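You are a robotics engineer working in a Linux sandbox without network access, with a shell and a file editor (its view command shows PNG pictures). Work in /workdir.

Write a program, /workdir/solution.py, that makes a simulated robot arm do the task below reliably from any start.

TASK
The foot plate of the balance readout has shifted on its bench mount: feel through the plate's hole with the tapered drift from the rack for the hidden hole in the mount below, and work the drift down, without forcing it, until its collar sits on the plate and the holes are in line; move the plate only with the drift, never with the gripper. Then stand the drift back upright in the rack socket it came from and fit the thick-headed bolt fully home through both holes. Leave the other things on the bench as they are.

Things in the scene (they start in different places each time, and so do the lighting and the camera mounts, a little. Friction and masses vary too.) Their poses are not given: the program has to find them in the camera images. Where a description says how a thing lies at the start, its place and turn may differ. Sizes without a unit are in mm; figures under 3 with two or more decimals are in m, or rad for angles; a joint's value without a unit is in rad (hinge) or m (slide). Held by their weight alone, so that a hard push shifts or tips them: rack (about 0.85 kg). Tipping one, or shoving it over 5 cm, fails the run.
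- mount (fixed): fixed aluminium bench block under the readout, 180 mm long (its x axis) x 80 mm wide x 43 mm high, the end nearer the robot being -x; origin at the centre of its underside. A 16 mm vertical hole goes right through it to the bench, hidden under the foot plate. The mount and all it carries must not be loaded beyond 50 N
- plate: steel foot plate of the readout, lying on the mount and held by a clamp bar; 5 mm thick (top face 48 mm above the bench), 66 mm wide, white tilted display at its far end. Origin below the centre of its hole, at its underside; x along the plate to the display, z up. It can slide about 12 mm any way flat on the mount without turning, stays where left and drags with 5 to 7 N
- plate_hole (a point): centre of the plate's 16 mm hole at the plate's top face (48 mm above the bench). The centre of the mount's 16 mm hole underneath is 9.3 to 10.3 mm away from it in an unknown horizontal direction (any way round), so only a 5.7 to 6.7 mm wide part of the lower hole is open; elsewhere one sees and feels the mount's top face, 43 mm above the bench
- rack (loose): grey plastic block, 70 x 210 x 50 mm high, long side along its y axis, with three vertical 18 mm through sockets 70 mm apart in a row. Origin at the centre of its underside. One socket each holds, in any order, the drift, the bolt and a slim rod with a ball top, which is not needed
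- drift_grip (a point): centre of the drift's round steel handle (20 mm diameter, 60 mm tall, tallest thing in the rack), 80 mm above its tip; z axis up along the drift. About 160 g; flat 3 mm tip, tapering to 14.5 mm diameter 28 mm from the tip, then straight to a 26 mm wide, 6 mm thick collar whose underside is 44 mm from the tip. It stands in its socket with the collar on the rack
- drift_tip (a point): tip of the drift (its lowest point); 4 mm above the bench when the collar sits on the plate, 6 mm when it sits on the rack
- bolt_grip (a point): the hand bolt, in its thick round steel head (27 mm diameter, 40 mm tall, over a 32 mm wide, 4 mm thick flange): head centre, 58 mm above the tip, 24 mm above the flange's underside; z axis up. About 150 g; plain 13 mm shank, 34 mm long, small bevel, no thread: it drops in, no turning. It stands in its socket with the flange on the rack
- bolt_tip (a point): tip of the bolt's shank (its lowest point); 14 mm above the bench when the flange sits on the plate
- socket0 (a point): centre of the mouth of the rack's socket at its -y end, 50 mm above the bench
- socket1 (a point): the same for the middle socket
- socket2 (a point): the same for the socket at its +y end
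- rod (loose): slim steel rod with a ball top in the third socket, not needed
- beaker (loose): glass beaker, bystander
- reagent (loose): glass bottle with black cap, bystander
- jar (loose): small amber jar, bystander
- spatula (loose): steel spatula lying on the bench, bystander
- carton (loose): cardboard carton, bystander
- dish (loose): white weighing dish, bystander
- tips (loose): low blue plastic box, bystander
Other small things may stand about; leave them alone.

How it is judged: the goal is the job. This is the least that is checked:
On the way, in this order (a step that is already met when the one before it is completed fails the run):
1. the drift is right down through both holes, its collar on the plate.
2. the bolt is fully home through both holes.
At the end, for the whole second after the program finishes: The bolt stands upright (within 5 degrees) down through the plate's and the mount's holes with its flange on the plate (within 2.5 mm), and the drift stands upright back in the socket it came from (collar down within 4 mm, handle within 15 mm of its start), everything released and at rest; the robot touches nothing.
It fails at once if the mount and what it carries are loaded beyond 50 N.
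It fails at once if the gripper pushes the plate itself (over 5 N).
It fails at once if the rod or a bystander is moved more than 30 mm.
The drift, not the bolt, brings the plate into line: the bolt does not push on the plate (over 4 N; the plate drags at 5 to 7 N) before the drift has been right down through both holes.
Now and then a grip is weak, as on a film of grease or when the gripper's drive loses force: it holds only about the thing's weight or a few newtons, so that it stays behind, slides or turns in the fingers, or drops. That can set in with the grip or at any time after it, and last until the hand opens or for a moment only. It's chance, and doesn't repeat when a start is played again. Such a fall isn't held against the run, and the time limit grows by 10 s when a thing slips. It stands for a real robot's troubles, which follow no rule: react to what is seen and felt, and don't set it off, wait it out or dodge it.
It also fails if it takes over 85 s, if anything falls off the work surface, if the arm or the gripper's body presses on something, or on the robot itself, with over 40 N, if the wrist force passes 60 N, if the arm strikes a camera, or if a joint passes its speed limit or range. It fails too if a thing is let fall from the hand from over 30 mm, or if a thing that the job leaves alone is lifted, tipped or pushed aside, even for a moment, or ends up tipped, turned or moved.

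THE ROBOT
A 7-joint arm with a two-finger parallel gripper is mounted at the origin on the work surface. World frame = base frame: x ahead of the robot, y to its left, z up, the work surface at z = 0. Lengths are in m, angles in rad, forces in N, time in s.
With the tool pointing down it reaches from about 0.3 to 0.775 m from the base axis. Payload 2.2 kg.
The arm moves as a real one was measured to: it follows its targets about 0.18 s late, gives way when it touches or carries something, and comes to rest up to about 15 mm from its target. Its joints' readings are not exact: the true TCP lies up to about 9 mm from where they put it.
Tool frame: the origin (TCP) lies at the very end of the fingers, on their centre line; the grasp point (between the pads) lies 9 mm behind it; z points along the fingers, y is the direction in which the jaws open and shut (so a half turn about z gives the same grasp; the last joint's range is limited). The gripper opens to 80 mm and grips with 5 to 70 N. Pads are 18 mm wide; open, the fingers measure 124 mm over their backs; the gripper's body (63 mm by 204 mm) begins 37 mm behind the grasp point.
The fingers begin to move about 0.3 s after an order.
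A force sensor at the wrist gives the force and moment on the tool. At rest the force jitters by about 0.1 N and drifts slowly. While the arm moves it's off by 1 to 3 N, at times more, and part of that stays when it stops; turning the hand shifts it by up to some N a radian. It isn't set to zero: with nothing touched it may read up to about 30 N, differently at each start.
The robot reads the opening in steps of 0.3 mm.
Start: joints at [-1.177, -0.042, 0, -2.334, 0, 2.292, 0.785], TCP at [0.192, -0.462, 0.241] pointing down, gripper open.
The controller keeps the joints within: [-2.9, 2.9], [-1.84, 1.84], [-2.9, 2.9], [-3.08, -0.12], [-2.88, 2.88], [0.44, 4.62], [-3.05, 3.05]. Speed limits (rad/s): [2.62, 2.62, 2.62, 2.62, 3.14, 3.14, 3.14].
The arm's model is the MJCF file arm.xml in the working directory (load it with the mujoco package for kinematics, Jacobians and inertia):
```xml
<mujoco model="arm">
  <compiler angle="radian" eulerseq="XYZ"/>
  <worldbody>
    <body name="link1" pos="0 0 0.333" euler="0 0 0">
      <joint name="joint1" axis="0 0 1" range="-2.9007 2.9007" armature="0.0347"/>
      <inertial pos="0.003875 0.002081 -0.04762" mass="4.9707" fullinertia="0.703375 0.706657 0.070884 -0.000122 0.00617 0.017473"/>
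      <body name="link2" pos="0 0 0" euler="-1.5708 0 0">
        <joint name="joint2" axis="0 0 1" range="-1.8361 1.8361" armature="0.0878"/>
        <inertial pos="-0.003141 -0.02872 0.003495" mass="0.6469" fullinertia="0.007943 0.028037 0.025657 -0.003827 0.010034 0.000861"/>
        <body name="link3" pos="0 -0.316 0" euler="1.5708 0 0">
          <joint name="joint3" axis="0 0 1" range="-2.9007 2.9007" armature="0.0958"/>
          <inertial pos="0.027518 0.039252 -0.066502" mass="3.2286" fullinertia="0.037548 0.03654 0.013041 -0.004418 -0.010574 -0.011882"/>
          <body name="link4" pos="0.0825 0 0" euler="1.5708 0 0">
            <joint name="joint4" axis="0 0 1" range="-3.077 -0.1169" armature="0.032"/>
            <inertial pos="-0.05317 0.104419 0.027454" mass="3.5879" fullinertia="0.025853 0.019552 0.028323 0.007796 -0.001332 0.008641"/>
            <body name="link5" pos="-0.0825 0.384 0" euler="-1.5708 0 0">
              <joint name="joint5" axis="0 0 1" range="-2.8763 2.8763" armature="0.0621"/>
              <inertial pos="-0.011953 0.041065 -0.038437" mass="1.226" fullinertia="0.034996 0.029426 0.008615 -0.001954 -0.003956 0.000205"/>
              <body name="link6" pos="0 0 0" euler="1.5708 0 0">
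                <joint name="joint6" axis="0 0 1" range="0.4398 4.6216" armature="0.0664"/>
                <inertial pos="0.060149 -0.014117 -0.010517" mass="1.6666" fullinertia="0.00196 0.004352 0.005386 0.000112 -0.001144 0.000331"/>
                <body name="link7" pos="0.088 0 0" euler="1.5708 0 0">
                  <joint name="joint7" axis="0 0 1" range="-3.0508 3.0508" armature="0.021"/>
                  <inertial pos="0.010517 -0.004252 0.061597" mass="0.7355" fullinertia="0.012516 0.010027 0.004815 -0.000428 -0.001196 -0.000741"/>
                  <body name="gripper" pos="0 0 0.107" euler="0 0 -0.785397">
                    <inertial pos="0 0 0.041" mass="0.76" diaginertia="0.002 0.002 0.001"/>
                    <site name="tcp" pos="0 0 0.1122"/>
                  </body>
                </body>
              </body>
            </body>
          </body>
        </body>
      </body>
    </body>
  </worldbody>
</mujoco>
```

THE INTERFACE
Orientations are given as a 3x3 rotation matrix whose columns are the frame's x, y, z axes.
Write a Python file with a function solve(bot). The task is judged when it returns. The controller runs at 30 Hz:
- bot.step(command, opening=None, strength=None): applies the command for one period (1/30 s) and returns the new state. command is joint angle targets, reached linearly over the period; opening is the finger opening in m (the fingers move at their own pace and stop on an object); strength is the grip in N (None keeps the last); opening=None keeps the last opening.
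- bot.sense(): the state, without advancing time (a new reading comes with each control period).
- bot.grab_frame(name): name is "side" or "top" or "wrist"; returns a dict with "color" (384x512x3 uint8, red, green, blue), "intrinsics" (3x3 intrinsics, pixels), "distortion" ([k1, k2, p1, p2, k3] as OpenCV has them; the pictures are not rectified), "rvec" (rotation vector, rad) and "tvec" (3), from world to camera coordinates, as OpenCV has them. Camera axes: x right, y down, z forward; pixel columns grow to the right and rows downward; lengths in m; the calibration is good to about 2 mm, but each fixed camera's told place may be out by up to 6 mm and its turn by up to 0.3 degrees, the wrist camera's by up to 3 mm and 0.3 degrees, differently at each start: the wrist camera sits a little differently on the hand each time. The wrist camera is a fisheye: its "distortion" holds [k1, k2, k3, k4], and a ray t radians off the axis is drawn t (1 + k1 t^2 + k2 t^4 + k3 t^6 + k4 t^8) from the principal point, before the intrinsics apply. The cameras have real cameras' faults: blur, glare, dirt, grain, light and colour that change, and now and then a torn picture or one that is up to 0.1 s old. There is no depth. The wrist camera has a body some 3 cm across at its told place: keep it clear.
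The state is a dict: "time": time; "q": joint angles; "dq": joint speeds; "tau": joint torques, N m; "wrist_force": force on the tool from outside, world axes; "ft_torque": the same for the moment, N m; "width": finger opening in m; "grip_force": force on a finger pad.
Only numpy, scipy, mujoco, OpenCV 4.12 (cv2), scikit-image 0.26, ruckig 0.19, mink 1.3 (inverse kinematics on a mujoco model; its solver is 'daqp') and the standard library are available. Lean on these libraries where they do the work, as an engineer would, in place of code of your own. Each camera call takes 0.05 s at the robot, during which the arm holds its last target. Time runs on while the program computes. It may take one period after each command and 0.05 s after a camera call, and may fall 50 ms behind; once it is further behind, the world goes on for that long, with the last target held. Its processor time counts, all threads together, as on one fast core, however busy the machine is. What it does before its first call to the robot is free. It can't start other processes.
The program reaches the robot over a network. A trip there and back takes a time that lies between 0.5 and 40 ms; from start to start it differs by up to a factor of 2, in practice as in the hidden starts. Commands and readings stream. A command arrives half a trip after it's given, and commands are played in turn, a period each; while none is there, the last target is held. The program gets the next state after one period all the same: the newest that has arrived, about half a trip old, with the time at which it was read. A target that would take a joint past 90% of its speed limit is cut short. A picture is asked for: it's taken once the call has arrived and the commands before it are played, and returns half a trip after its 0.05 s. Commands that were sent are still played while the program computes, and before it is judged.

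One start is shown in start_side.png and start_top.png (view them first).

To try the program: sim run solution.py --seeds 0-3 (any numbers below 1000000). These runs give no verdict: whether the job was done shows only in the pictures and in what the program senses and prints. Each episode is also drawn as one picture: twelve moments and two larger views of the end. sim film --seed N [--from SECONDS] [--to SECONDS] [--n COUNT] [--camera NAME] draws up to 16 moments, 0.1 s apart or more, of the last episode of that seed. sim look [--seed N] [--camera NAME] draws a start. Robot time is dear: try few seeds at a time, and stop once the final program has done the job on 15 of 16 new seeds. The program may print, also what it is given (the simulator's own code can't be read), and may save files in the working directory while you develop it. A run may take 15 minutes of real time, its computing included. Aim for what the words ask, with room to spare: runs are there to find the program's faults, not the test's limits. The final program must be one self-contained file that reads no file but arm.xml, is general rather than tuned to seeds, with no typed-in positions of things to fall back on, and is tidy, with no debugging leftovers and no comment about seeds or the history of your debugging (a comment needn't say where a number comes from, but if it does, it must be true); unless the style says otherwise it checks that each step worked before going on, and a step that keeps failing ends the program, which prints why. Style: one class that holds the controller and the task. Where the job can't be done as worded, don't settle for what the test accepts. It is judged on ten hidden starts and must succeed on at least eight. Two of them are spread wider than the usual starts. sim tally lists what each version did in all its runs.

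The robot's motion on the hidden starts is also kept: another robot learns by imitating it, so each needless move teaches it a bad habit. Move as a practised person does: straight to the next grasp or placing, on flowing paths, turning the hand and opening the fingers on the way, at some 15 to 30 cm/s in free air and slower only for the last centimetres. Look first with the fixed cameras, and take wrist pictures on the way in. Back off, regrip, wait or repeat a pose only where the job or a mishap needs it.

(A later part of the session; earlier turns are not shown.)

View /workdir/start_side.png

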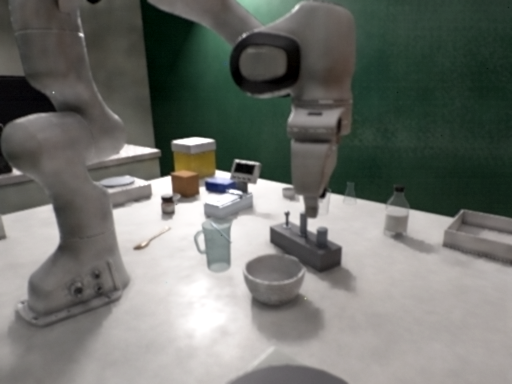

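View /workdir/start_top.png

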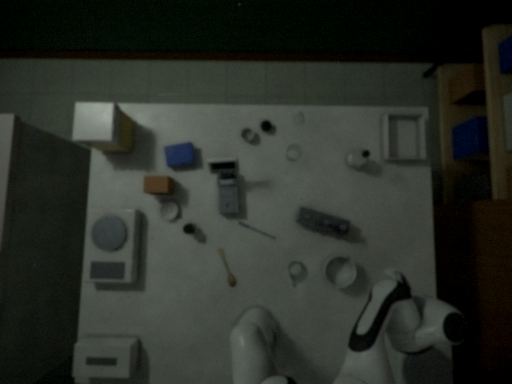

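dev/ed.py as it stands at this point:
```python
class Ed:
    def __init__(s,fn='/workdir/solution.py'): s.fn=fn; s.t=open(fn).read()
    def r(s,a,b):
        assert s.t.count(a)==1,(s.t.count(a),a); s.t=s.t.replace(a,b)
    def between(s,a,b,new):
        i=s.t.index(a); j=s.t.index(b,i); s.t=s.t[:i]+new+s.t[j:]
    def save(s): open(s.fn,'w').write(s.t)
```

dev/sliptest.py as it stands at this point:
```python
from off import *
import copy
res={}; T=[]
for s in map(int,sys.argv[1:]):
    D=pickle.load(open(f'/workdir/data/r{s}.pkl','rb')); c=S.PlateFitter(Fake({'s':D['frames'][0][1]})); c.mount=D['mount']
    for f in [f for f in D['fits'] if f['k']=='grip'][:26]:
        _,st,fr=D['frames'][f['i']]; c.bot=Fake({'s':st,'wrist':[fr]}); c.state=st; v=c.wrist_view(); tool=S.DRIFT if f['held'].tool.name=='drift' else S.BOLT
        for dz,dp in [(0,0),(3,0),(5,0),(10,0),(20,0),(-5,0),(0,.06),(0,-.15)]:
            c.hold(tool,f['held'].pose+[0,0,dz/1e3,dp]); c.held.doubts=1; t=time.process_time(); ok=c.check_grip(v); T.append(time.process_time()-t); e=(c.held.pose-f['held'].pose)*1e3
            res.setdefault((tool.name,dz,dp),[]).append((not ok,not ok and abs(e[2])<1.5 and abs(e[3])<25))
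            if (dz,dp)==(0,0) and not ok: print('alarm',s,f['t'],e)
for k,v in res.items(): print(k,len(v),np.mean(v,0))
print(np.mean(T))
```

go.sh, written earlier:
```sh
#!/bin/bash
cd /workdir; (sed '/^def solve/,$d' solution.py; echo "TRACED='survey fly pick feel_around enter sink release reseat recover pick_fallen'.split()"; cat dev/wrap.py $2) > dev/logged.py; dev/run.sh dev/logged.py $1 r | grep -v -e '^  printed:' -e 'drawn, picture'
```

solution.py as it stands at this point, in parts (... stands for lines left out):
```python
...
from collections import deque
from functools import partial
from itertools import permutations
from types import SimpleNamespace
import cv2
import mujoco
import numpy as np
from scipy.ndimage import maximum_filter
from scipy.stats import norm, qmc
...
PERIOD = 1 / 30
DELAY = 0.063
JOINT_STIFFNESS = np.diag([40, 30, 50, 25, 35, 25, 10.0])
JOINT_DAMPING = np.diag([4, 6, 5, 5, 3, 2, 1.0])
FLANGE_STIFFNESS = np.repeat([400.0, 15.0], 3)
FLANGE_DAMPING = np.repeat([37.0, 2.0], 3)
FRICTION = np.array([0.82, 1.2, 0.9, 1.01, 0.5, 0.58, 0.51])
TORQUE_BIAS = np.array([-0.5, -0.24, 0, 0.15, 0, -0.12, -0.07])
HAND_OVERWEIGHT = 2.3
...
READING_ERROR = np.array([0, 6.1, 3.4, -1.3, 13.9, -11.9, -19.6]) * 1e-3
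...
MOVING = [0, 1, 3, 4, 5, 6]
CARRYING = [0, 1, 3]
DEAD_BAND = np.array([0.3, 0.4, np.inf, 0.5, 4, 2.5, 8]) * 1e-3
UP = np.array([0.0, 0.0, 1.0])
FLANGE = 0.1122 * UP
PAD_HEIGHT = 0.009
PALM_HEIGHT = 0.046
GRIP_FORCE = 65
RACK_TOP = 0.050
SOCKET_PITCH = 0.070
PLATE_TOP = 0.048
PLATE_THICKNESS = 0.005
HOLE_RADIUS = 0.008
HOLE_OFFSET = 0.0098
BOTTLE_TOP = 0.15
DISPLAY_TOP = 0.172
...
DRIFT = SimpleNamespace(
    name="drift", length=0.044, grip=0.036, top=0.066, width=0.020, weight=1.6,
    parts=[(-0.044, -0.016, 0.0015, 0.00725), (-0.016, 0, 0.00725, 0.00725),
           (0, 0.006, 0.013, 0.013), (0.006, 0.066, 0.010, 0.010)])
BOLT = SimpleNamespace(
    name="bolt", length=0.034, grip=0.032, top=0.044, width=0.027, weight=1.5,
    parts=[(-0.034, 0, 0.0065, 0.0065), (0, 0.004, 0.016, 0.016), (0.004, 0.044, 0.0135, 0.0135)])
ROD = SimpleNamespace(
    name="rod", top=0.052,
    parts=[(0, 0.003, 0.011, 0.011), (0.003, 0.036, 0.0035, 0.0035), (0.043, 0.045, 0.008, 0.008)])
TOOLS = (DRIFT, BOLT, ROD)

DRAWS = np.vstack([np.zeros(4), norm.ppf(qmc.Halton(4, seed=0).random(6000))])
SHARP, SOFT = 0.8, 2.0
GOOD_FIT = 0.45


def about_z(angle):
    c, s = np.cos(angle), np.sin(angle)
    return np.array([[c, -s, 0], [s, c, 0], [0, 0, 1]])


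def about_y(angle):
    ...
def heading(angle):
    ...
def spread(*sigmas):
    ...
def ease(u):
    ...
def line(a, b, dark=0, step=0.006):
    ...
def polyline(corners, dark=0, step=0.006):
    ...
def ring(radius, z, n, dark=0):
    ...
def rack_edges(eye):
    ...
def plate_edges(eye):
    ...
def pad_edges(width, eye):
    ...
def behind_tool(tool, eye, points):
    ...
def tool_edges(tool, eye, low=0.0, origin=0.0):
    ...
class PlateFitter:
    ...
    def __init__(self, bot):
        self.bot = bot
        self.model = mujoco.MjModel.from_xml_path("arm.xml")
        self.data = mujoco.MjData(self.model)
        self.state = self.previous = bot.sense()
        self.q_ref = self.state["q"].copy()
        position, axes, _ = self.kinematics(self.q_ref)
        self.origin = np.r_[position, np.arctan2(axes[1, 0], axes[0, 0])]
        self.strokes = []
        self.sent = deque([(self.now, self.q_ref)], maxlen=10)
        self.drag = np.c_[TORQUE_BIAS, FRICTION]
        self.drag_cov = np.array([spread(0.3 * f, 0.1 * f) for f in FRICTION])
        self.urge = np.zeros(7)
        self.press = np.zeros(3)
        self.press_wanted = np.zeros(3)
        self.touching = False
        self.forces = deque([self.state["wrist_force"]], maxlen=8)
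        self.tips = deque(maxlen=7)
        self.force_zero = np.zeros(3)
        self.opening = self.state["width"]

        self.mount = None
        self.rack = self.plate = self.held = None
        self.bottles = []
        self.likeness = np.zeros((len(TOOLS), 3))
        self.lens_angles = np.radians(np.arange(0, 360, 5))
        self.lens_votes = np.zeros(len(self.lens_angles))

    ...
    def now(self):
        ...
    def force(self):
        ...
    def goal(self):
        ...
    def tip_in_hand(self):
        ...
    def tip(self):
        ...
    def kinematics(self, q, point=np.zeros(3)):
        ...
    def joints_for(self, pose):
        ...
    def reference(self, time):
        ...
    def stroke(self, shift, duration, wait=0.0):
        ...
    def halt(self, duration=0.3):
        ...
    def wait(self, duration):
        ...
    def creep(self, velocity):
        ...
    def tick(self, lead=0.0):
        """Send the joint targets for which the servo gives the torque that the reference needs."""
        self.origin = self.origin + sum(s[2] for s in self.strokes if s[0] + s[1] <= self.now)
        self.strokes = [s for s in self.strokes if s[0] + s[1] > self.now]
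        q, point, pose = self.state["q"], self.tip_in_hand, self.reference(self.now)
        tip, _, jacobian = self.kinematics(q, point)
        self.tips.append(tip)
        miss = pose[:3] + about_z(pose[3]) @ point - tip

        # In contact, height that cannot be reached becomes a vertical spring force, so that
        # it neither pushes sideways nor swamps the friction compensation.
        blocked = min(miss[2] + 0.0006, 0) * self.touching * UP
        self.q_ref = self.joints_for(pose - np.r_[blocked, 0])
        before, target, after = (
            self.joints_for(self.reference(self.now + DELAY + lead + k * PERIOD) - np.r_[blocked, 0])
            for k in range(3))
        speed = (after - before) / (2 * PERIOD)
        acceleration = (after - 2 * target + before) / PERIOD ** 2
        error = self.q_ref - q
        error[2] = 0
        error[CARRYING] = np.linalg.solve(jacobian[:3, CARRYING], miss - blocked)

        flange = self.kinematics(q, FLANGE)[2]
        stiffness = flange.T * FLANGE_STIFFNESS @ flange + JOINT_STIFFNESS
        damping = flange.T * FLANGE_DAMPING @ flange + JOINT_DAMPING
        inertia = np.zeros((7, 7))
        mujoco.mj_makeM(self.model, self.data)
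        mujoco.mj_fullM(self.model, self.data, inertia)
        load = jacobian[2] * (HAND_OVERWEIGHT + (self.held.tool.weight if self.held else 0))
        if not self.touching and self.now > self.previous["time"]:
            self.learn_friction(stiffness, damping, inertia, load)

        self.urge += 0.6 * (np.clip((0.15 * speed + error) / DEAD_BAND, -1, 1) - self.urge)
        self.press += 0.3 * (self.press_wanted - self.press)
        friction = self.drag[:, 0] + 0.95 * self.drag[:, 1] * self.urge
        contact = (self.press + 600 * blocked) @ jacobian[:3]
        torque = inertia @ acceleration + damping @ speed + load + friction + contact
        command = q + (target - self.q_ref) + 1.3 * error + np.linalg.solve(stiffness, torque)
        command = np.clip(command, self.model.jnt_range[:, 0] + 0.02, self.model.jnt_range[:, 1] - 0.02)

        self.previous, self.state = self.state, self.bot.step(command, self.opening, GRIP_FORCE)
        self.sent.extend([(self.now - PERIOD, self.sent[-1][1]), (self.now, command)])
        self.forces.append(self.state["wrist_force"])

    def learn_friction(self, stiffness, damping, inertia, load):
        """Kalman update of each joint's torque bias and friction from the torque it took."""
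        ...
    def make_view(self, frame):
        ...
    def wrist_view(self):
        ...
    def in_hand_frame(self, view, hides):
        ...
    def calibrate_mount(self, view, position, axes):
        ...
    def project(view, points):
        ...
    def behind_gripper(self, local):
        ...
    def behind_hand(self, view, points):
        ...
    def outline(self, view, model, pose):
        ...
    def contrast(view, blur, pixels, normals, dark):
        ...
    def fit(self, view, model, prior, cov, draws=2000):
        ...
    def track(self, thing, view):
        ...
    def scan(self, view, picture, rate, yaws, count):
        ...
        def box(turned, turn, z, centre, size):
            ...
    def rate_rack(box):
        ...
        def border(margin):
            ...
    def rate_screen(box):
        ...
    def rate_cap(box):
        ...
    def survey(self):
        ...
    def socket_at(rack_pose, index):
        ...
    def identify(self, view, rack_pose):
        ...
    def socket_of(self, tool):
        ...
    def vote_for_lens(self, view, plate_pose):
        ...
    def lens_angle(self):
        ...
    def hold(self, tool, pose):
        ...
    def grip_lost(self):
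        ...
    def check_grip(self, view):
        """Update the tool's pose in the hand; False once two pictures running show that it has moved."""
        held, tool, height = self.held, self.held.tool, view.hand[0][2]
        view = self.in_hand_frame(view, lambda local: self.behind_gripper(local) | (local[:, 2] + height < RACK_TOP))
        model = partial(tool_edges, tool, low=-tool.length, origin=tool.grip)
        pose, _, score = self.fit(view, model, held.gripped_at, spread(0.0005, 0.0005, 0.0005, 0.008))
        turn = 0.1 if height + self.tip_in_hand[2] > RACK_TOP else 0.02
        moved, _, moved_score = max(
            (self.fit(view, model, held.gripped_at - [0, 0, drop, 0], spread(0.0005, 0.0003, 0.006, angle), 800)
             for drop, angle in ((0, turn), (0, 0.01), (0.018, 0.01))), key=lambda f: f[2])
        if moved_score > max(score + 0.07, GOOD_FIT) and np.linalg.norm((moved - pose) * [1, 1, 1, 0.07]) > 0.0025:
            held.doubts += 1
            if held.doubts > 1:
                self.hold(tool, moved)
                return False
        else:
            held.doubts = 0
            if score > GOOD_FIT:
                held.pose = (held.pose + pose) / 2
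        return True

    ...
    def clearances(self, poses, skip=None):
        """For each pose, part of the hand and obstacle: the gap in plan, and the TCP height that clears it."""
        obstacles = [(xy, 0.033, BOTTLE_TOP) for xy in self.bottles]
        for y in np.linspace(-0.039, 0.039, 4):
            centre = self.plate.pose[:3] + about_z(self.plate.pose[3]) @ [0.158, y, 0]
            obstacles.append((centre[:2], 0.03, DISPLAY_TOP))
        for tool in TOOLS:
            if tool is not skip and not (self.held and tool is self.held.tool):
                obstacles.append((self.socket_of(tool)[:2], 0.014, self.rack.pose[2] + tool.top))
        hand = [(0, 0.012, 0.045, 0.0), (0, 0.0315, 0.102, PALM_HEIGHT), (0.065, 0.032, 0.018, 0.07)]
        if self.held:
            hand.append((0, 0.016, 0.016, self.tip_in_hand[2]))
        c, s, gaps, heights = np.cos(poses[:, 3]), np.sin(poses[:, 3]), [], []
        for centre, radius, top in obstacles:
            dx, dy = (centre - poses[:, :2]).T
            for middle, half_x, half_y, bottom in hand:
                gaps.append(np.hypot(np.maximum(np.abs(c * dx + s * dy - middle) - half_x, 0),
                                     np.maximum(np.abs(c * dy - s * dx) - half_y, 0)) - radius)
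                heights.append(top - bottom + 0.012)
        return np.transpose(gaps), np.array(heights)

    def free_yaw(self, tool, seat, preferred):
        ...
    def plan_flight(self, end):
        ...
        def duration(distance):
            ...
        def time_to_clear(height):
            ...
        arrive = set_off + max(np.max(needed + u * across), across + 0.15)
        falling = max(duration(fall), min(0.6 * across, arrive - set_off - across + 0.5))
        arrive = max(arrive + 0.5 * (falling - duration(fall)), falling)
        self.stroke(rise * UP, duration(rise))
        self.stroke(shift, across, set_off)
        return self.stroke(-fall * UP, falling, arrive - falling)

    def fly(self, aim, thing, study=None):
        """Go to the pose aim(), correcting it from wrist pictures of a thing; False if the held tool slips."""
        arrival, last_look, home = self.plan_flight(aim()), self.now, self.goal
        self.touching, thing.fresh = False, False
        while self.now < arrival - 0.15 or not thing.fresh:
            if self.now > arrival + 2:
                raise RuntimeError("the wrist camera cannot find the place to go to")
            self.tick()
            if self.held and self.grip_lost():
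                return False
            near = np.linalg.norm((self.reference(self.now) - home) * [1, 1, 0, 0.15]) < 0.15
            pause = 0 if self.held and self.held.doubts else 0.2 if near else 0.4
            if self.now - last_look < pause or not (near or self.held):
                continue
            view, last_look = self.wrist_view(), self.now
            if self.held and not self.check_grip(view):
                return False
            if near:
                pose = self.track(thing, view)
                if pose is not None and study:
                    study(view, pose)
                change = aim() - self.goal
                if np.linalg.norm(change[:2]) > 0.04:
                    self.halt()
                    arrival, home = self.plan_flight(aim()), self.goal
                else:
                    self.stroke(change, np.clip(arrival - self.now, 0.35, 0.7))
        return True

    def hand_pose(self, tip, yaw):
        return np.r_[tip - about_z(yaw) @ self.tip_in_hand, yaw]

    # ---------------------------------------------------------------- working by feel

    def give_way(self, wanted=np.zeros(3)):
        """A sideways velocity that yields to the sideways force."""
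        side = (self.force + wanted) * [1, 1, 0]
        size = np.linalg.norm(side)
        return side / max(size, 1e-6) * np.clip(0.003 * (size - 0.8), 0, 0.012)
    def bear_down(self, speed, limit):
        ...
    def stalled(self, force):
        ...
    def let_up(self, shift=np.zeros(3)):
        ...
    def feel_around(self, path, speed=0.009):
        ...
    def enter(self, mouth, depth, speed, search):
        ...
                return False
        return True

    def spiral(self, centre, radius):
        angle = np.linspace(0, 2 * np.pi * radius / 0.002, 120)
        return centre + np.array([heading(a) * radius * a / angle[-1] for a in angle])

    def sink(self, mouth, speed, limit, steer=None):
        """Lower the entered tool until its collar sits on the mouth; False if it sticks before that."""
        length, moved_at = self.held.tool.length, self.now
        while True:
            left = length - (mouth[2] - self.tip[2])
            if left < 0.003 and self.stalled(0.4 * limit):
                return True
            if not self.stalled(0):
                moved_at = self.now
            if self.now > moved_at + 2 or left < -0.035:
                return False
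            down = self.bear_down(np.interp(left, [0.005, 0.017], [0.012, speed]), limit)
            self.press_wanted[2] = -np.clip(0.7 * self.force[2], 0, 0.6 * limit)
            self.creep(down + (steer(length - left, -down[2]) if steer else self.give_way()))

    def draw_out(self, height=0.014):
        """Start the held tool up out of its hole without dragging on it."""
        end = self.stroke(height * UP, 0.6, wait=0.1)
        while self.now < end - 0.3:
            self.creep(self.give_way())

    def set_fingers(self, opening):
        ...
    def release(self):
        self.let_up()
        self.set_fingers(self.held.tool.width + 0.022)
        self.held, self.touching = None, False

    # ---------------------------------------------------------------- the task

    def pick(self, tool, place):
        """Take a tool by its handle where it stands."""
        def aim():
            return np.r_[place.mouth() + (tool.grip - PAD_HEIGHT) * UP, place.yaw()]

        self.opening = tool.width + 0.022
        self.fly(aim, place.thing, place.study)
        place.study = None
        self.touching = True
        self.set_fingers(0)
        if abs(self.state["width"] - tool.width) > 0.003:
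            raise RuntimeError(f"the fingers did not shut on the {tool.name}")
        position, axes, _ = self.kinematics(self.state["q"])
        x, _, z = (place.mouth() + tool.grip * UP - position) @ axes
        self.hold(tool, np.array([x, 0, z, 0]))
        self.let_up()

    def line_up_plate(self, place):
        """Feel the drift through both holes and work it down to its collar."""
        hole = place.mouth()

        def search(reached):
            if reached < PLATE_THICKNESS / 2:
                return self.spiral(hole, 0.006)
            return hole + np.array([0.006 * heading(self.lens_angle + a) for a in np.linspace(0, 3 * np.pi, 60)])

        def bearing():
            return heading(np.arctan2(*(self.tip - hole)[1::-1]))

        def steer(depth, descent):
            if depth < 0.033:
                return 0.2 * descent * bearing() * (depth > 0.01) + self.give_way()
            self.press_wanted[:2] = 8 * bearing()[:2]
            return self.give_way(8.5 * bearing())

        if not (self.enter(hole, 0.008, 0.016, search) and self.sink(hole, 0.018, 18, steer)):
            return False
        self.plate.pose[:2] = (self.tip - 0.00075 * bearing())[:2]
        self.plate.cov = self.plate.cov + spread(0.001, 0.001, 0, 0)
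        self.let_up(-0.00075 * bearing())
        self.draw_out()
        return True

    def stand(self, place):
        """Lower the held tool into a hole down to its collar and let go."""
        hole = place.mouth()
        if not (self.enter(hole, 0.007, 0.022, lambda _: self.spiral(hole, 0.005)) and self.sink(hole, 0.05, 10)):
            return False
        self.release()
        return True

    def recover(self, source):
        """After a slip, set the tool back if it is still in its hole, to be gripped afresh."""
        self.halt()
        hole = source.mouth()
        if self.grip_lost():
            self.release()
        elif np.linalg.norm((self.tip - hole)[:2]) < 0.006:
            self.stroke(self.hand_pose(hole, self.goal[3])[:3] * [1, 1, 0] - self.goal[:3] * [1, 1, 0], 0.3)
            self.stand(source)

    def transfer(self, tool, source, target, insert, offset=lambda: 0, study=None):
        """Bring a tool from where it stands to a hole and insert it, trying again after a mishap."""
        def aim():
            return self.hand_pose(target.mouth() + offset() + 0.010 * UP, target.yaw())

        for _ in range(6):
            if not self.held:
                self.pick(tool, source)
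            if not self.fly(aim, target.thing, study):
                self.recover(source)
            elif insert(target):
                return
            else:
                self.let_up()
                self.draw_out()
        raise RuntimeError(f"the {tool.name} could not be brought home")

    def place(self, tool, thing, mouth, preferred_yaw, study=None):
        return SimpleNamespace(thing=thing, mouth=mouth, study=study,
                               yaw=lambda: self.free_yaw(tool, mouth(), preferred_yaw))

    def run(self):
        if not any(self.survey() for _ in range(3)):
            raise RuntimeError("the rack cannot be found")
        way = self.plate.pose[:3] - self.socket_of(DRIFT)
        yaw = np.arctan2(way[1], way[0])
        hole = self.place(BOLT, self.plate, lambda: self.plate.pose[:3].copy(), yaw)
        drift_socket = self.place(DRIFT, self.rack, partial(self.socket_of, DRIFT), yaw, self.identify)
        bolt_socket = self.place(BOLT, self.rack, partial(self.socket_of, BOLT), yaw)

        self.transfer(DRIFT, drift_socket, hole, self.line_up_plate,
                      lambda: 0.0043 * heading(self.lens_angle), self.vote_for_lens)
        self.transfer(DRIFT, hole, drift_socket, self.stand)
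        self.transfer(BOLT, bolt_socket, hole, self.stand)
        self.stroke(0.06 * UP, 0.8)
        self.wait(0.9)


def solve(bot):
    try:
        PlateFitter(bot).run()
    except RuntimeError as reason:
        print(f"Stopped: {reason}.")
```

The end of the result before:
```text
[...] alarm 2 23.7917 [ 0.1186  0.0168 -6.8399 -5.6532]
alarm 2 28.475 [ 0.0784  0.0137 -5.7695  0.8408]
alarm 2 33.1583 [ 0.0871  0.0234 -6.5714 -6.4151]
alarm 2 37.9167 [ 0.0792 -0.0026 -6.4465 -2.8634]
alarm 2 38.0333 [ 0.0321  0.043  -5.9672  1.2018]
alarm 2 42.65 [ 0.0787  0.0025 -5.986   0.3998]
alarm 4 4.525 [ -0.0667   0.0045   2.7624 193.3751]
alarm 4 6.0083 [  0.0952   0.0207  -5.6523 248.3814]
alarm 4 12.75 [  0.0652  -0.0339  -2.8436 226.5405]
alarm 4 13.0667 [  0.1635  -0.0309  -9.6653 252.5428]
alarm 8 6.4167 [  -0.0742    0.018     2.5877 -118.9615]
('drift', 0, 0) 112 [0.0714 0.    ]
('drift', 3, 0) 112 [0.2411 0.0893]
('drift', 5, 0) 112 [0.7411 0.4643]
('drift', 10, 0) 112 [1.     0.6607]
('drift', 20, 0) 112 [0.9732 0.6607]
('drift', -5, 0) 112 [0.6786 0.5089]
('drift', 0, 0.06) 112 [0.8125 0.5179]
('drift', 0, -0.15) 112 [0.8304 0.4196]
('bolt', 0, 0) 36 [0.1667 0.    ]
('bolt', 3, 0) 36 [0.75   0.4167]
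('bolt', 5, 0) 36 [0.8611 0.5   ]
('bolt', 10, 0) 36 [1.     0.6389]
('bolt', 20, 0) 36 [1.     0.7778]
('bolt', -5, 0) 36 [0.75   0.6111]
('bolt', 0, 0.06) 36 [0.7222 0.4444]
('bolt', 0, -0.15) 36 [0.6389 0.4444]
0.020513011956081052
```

```bash
cd /workdir; python - <<'E'
import sys; sys.path.insert(0,'dev')
from ed import Ed
e=Ed()
e.between("        pose, _, score = self.fit(view, model, held.gripped_at","            held.doubts += 1",'''
        def attempt(drop, cov):
            pose, _, score = self.fit(view, model, held.gripped_at - [0, 0, drop, 0], cov, draws=600)
            return (score - CHANCE_FIT) * len(self.outline(view, model, pose)[0]), pose, score

        evidence, pose, score = attempt(0, spread(0.0005, 0.0005, 0.0004, 0.006))
        slid, turned = spread(0.0004, 0.0003, 0.005, 0.006), spread(0.0004, 0.0003, 0.001, 0.07)
        moved_evidence, moved, _ = max((attempt(0, slid), attempt(0.012, slid), attempt(0.024, slid), attempt(0, turned)),
                                       key=lambda a: a[0])
        if moved_evidence > evidence + 7 and np.linalg.norm((moved - pose) * [1, 1, 1, 0.07]) > 0.0025:
''')
e.r("GOOD_FIT = 0.45\n","GOOD_FIT = 0.45\nCHANCE_FIT = 0.25\n")
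e.save()
E
export OMP_NUM_THREADS=1 OPENBLAS_NUM_THREADS=1;  python dev/sliptest.py 0 1 2 4 5 6 7 8; python dev/show.py 4 3 14 >/dev/null
```

View /tmp/w.png

```text
alarm 2 23.7917 [-0.1416 -0.0024 -8.6072  0.4725]
alarm 2 28.475 [ 0.0377  0.0615 -6.0454  0.6993]
alarm 2 33.1583 [-0.0991  0.0084 -7.0641 -0.9681]
alarm 2 37.9167 [ 0.0627  0.049  -6.0905  0.337 ]
alarm 2 38.0333 [ 0.0393  0.0817 -5.7052  0.384 ]
alarm 2 42.65 [-0.1126 -0.0122 -6.5141 -0.4891]
('drift', 0, 0) 112 [0. 0.]
('drift', 3, 0) 112 [0.1518 0.0357]
('drift', 5, 0) 112 [0.6429 0.4375]
('drift', 10, 0) 112 [0.9821 0.7054]
('drift', 20, 0) 112 [1.     0.8304]
('drift', -5, 0) 112 [0.1875 0.1339]
('drift', 0, 0.06) 112 [0.6964 0.4732]
('drift', 0, -0.15) 112 [0.75   0.5982]
('bolt', 0, 0) 36 [0.1667 0.    ]
('bolt', 3, 0) 36 [0.6944 0.4444]
('bolt', 5, 0) 36 [0.8056 0.5556]
('bolt', 10, 0) 36 [1.     0.7222]
('bolt', 20, 0) 36 [1.   0.75]
('bolt', -5, 0) 36 [0.3333 0.3333]
('bolt', 0, 0.06) 36 [0.4444 0.4167]
('bolt', 0, -0.15) 36 [0.6111 0.5833]
0.0266149769932433
```

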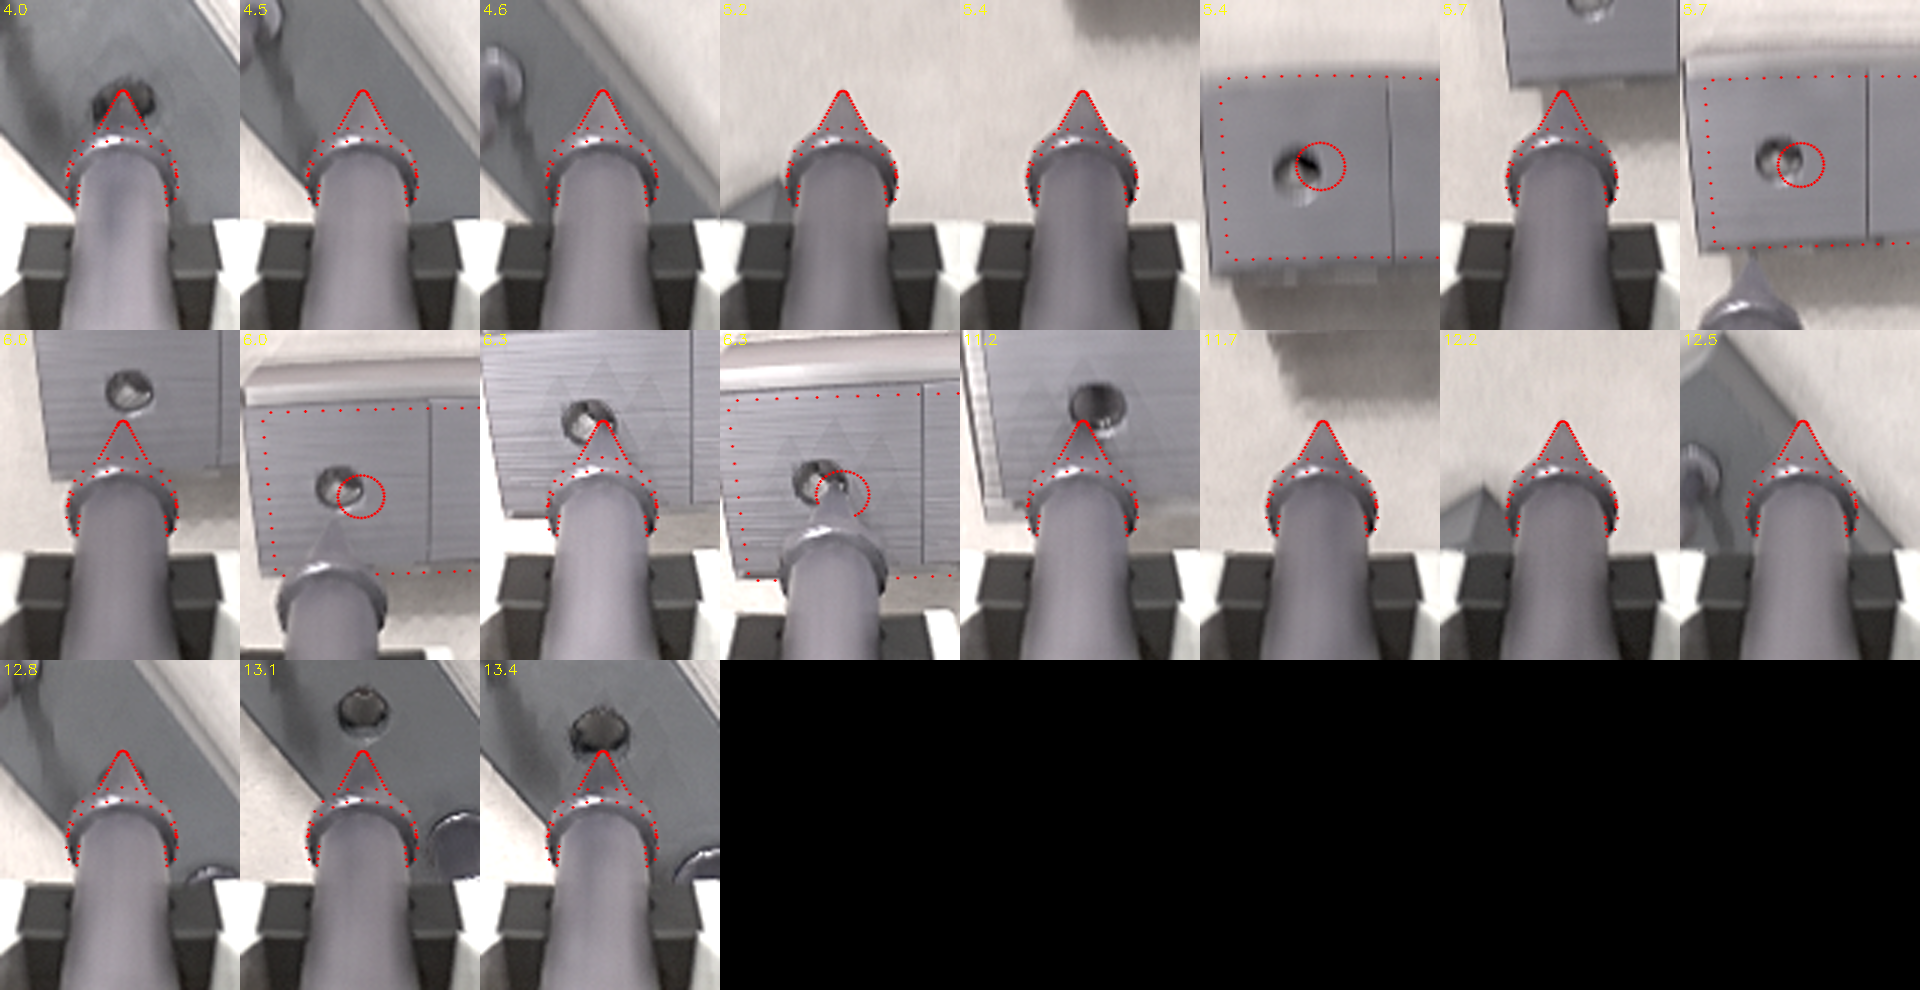

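```bash
cd /workdir; python - <<'E'
import sys; sys.path.insert(0,'dev')
from ed import Ed
e=Ed()
e.between("    def hold(","    # ------",'''    def hold(self, tool, pose, slipped=False):
        self.held = SimpleNamespace(tool=tool, pose=pose, gripped_at=pose, slipped=slipped, doubts=0)

    def grip_lost(self):
        return self.state["width"] < self.held.tool.width - 0.004

    def weigh_fit(self, view, model, prior, cov):
        """Fit a model and total the edge evidence for it: evidence, pose, score."""
        pose, _, score = self.fit(view, model, prior, cov, draws=600)
        return (score - CHANCE_FIT) * len(self.outline(view, model, pose)[0]), pose, score

    def check_grip(self, view):
        """Update the tool's pose in the hand; False once two pictures running show that it has moved."""
        held, tool, height = self.held, self.held.tool, view.hand[0][2]
        view = self.in_hand_frame(view, lambda local: self.behind_gripper(local) | (local[:, 2] + height < RACK_TOP))
        weigh = partial(self.weigh_fit, view, partial(tool_edges, tool, low=-tool.length, origin=tool.grip))
        evidence, pose, score = weigh(held.gripped_at, spread(0.0005, 0.0005, 0.0004, 0.006))
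        slid = max((weigh(held.gripped_at - [0, 0, drop, 0], spread(0.0004, 0.0003, 0.005, 0.006))
                    for drop in (0, 0.012, 0.024)), key=lambda f: f[0])
        turned = weigh(held.gripped_at, spread(0.0004, 0.0003, 0.001, 0.07))
        moved_evidence, moved, _ = turned if turned[0] > slid[0] + 5 else slid
        shifted = np.linalg.norm((moved - pose) * [1, 1, 1, 0.07]) > 0.0025
        if shifted and moved_evidence > evidence + (4 if held.slipped else 7):
            held.doubts += 1
            if held.doubts > 1:
                self.hold(tool, moved, slipped=True)
                return False
        else:
            held.doubts = 0
            if score > GOOD_FIT:
                held.pose = (held.pose + pose) / 2
        return True

    def height_in(self, tool, mouth):
        """How far the tool's collar stands above a hole's mouth, or None if it is not seen there."""
        view, model, prior = self.wrist_view(), partial(tool_edges, tool), np.r_[mouth, 0]
        home = self.weigh_fit(view, model, prior, spread(0.001, 0.001, 0.0007, 0.001))
        proud = max((self.weigh_fit(view, model, prior + [0, 0, z, 0], spread(0.001, 0.001, 0.005, 0.001))
                     for z in (0.008, 0.02, 0.032)), key=lambda f: f[0])
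        _, pose, score = proud if proud[0] > home[0] + 10 else home
        return pose[2] - mouth[2] if score > 0.33 else None

''')
e.r('''        self.forces.append(self.state["wrist_force"])
''','''        self.forces.append(self.state["wrist_force"])
        if self.held and self.state["grip_force"] < GRIP_FORCE / 2:
            self.held.slipped = True
''')
e.r("obstacles.append((self.socket_of(tool)[:2], 0.014, self.rack.pose[2] + tool.top))","obstacles.append((self.stands[tool.name]()[:2], 0.014, RACK_TOP + tool.top))")
e.r("        self.bottles = []\n","        self.bottles = []\n        self.stands = {tool.name: partial(self.socket_of, tool) for tool in TOOLS}\n")
e.between("    def fly(","    def hand_pose",'''    def fly(self, aim, thing, study=None):
        """Go to the pose aim(), correcting it from wrist pictures of a thing on the way in.

        False if the held tool is lost, or slips before it has left the place it was taken from.
        """
        start, last_look = self.goal, self.now
        arrival, end = self.plan_flight(aim()), self.goal
        self.touching, thing.fresh = False, False
        while self.now < arrival - 0.15 or not thing.fresh or self.held and self.held.doubts:
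            if self.now > arrival + 2:
                raise RuntimeError("the wrist camera cannot find the place to go to")
            self.tick()
            if self.held and self.grip_lost():
                return False
            here = self.reference(self.now)
            near = np.linalg.norm((here - end) * [1, 1, 0, 0.15]) < 0.15
            pause = 0 if self.held and self.held.doubts else 0.2 if near else 0.35
            if self.now - last_look < pause or not (near or self.held):
                continue
            view, last_look = self.wrist_view(), self.now
            if self.held and not self.check_grip(view) and np.linalg.norm((here - start)[:2]) < 0.003:
                return False
            pose = self.track(thing, view) if near else None
            if pose is not None and study:
                study(view, pose)
            change = aim() - self.goal
            if np.linalg.norm(change[:2]) > 0.04:
                self.halt()
                arrival, end = self.plan_flight(aim()), self.goal
            else:
                self.stroke(change, np.clip(arrival - self.now, 0.35, 0.7))
        return True

''')
e.between("    def sink(","    def draw_out",'''    def sink(self, mouth, speed, limit, steer=None):
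        """Lower the entered tool until it stops; returns how far short of its collar it seems to be."""
        length, moved_at = self.held.tool.length, self.now
        while True:
            left = length - (mouth[2] - self.tip[2])
            if not self.stalled(0):
                moved_at = self.now
            if left < 0.003 and self.stalled(0.4 * limit) or self.now > moved_at + 1.5 or left < -0.04:
                return left
            down = self.bear_down(np.interp(left, [0.005, 0.017], [0.012, speed]), limit)
            self.press_wanted[2] = -np.clip(0.7 * self.force[2], 0, 0.6 * limit)
            self.creep(down + (steer(length - left, -down[2]) if steer else self.give_way()))

''')
e.between("    def pick(","    def place(",'''    def pick(self, tool, place):
        """Take a tool by its handle where it stands; False if the fingers do not shut on it."""
        def aim():
            return np.r_[place.mouth() + (tool.grip - PAD_HEIGHT) * UP, place.yaw()]

        self.opening, self.stands[tool.name] = tool.width + 0.022, place.mouth
        self.fly(aim, place.thing, place.study)
        place.study = None
        self.touching = True
        self.set_fingers(0)
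        if abs(self.state["width"] - tool.width) > 0.003:
            self.set_fingers(tool.width + 0.022)
            return False
        position, axes, _ = self.kinematics(self.state["q"])
        x, _, z = (place.mouth() + tool.grip * UP - position) @ axes
        self.hold(tool, np.array([x, 0, z, 0]))
        self.let_up()
        return True

    def line_up_plate(self, place):
        """Feel the drift through both holes, work it down to its collar and start it out again."""
        hole = place.mouth()

        def search(reached):
            sweep = np.radians(np.r_[np.linspace(0, 50, 6), np.linspace(50, -400, 46)])
            rim = [hole + 0.0058 * heading(self.lens_angle + a) for a in sweep]
            return np.array([hole] * int(reached < 0.6 * PLATE_THICKNESS) + rim)

        def bearing():
            return heading(np.arctan2(*(self.tip - hole)[1::-1]))

        def steer(depth, descent):
            """Follow the taper towards the lower hole, then lean on so that no step is left between the holes."""
            leaning = depth > 0.033 and np.linalg.norm((self.tip - hole)[:2]) < 0.015 and not self.held.slipped
            self.press_wanted[:2] = 8 * bearing()[:2] * leaning
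            if leaning:
                return self.give_way(8.5 * bearing())
            return 0.2 * descent * bearing() * (0.01 < depth < 0.033) + self.give_way()

        if not self.enter(hole, 0.0085, 0.016, search):
            return False
        left = self.sink(hole, 0.018, 18, steer)
        if left > 0.009:
            return False
        back = -0.001 * bearing()
        self.plate.pose[:2] = (self.tip + back)[:2]
        self.plate.cov = self.plate.cov + spread(0.0015, 0.0015, 0, 0)
        if self.held.slipped or abs(left) > 0.003:
            self.release()
            return self.is_home(DRIFT, place)
        self.let_up(back)
        self.draw_out()
        return True

    def stand(self, place):
        """Lower the held tool into a hole down to its collar and let go."""
        hole, tool = place.mouth(), self.held.tool
        if not self.enter(hole, 0.007, 0.022, lambda _: self.spiral(hole, 0.005)):
            return False
        if self.sink(hole, 0.05, 10) > 0.015:
            return False
        self.release()
        return self.is_home(tool, place)

    def is_home(self, tool, place):
        self.stands[tool.name] = place.mouth
        heights = (self.height_in(tool, place.mouth()) for _ in range(3))
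        return any(height is not None and height < 0.003 for height in heights)

    def recover(self, source):
        """After a slip, set the tool back if it is still in its hole, to be gripped afresh."""
        self.halt()
        if self.grip_lost():
            self.release()
        elif np.linalg.norm((self.tip - source.mouth())[:2]) < 0.015:
            self.stroke((self.hand_pose(source.mouth(), self.goal[3]) - self.goal) * [1, 1, 0, 0], 0.3)
            self.wait(0.3)
            self.stand(source)

    def transfer(self, tool, source, target, insert, offset=lambda: 0, study=None):
        """Bring a tool from where it stands to a hole and insert it, trying again after a mishap."""
        def aim():
            return self.hand_pose(target.mouth() + offset() + 0.010 * UP, target.yaw())

        for _ in range(5):
            if not self.held and not self.pick(tool, source):
                continue
            if not self.fly(aim, target.thing, study):
                self.recover(source)
            elif insert(target):
                return
            elif self.held:
                self.let_up()
                self.draw_out()
            else:
                source = target
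        raise RuntimeError(f"the {tool.name} could not be brought home")

''')
e.save()
e=Ed('dev/wrap.py'); e.r("def _wrap","""    def height_in(s,tool,mouth):
        n=len(s.sc); r=super().height_in(tool,mouth); print('height',tool.name,r and round(r*1e3,1),np.round(s.sc[n:],2)); return r
    def sink(s,*a):
        r=super().sink(*a); print('left %.1f'%(r*1e3),'F',np.round(s.force,1),'off',np.round((s.tip-a[0])[:2]*1e3,1),'lens %d felt %d'%(np.degrees(s.lens_angle),np.degrees(np.arctan2(*(s.tip-a[0])[1::-1]))%360) if len(a)>3 else '', 'SLIPPED'*s.held.slipped); return r
def _wrap""")
e.save()
E
sed -i 's/ enter sink / enter /' dev/go.sh; dev/go.sh 0,2,5,7,9,10,11,12
```

```text
seed 0: ran (24.07 s, 0.42 s of it while the program computed)
  peaks : {'wrist_N': 13.55, 'joint_speed': 0.46}
    left -0.3 F [-3.4 -9.3  9. ] off [ 1.1 10.2] lens 85 felt 84 
    left -0.1 F [-0.9 -0.4  4.6] off [ 0.3 -0. ]  
    height drift -0.0 [0.53 0.53 0.48 0.27]
    left -0.4 F [-0.5  0.1  4.3] off [-0.  0.]  
    height bolt 0.1 [0.45 0.46 0.26 0.28]
    DONE
    survey@0.6 fly@4.0 pick@4.7 fly@6.4 enter@7.8 fly@12.4 enter@13.4 release@15.2 fly@16.6 pick@17.2 fly@19.1 enter@20.1 release@21.7
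seed 2: ran (24.22 s, 0.26 s of it while the program computed)
  peaks : {'wrist_N': 12.1, 'joint_speed': 0.4}
    left -0.1 F [-10.3  -1.9   7.5] off [10.9  2.8] lens 10 felt 14 
    left 0.3 F [-0.2  0.6  4.4] off [ 0.5 -0.1]  
    height drift -0.0 [0.6  0.59 0.54 0.28]
    left -0.8 F [-1.   0.2  4.3] off [0.2 0.2]  
    height bolt 0.2 [0.62 0.62 0.56 0.39]
    DONE
    survey@0.5 fly@2.9 pick@3.6 fly@5.9 enter@7.2 fly@12.5 enter@13.4 release@15.2 fly@16.6 pick@17.2 fly@19.2 enter@20.2 release@21.8
seed 5: ran (29.99 s, 0.28 s of it while the program computed)
  peaks : {'wrist_N': 10.53, 'joint_speed': 0.59}
    left -0.4 F [8.2 1.2 7.7] off [-12.1  -2.9] lens 185 felt 193 
    left 0.2 F [-0.   0.6  4.3] off [ 0.4 -0.2]  
    height drift -0.1 [0.56 0.55 0.52 0.13]
    left -0.3 F [-1.5 -1.3  4.1] off [ 0.1 -0.2]  
    height bolt -0.1 [0.65 0.66 0.56 0.5 ]
    DONE
    survey@0.4 fly@2.9 pick@3.5 fly@7.8 enter@9.2 fly@16.4 enter@17.4 release@19.1 fly@20.5 pick@21.2 fly@25.1 enter@26.0 release@27.6
seed 7: ran (32.6 s, 0.23 s of it while the program computed)
  peaks : {'wrist_N': 11.19, 'joint_speed': 0.56}
    left -0.7 F [-1.   8.2  7.6] off [  0.3 -13.7] lens 280 felt 271 
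    left -0.1 F [-0.7  0.5  4.6] off [ 0.3 -0.1]  
    height drift 0.2 [0.49 0.48 0.45 0.21]
    left -1.0 F [-0.6 -0.2  4.3] off [ 1.  -0.2]  
    height bolt 0.2 [0.6  0.6  0.22 0.42]
    DONE
    survey@0.4 fly@2.9 pick@3.5 fly@7.5 feel_around@9.3 enter@9.3 fly@16.4 enter@17.3 release@19.1 fly@20.8 pick@21.5 fly!FAIL@22.0 release@23.1 recover@23.1 fly@23.9 pick@24.5 fly@27.6 enter@28.5 release@30.2
seed 9: ran (26.21 s, 0.42 s of it while the program computed)
  peaks : {'wrist_N': 11.92, 'joint_speed': 0.49}
    left 0.6 F [-0.7 -9.   7.9] off [-1.1 11.1] lens 75 felt 95 
    left -0.5 F [-0.7  0.   4.4] off [0.3 0.1]  
    height drift -0.1 [0.45 0.45 0.41 0.1 ]
    left 0.4 F [-0.6 -0.3  4.5] off [0.4 0.3]  
    height bolt -0.0 [0.51 0.51 0.36 0.32]
    DONE
    survey@0.5 fly@3.2 pick@3.8 fly@6.5 enter@7.8 fly@13.5 enter@14.4 release@16.2 fly@17.6 pick@18.3 fly@21.3 enter@22.3 release@23.8
seed 10: ran (27.77 s, 0.29 s of it while the program computed)
  peaks : {'wrist_N': 12.17, 'joint_speed': 0.51}
    left -0.1 F [-4.7  1.3 11.4] off [13.2 -4.5] lens 5 felt 341 
    left -0.4 F [-1.   0.8  4.3] off [0.2 0. ]  
    height drift -0.2 [0.49 0.5  0.45 0.15]
    left -0.1 F [-0.3  0.   4.1] off [0.6 0. ]  
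    height bolt 0.1 [0.54 0.55 0.55 0.35]
    DONE
    survey@0.5 fly@3.5 pick@4.1 fly@6.8 feel_around@10.2 enter@10.3 fly@15.9 enter@16.8 release@18.7 fly@20.4 pick@21.0 fly@22.9 enter@23.8 release@25.4
seed 11: ran (27.17 s, 0.23 s of it while the program computed)
  peaks : {'wrist_N': 9.88, 'joint_speed': 0.51}
    left -0.6 F [6.1 4.6 7.2] off [-10.   -7.4] lens 200 felt 216 
    left 0.2 F [-0.4  0.2  4.2] off [ 0.6 -0.1]  
    height drift -0.1 [0.44 0.4  0.39 0.17]
    left -0.8 F [-1.1 -0.3  4.6] off [0.2 0.2]  
    height bolt 0.0 [0.47 0.47 0.42 0.14]
    DONE
    survey@0.4 fly@2.9 pick@3.5 fly@6.6 enter@8.0 fly@14.0 enter@14.9 release@16.7 fly@18.1 pick@18.7 fly@22.2 enter@23.1 release@24.8
seed 12: ran (8.38 s, 0.27 s of it while the program computed)
  peaks : {'wrist_N': 1.95, 'joint_speed': 0.47}
    STOPPED the wrist camera cannot find the place to go to
    survey@0.5
8 run
```

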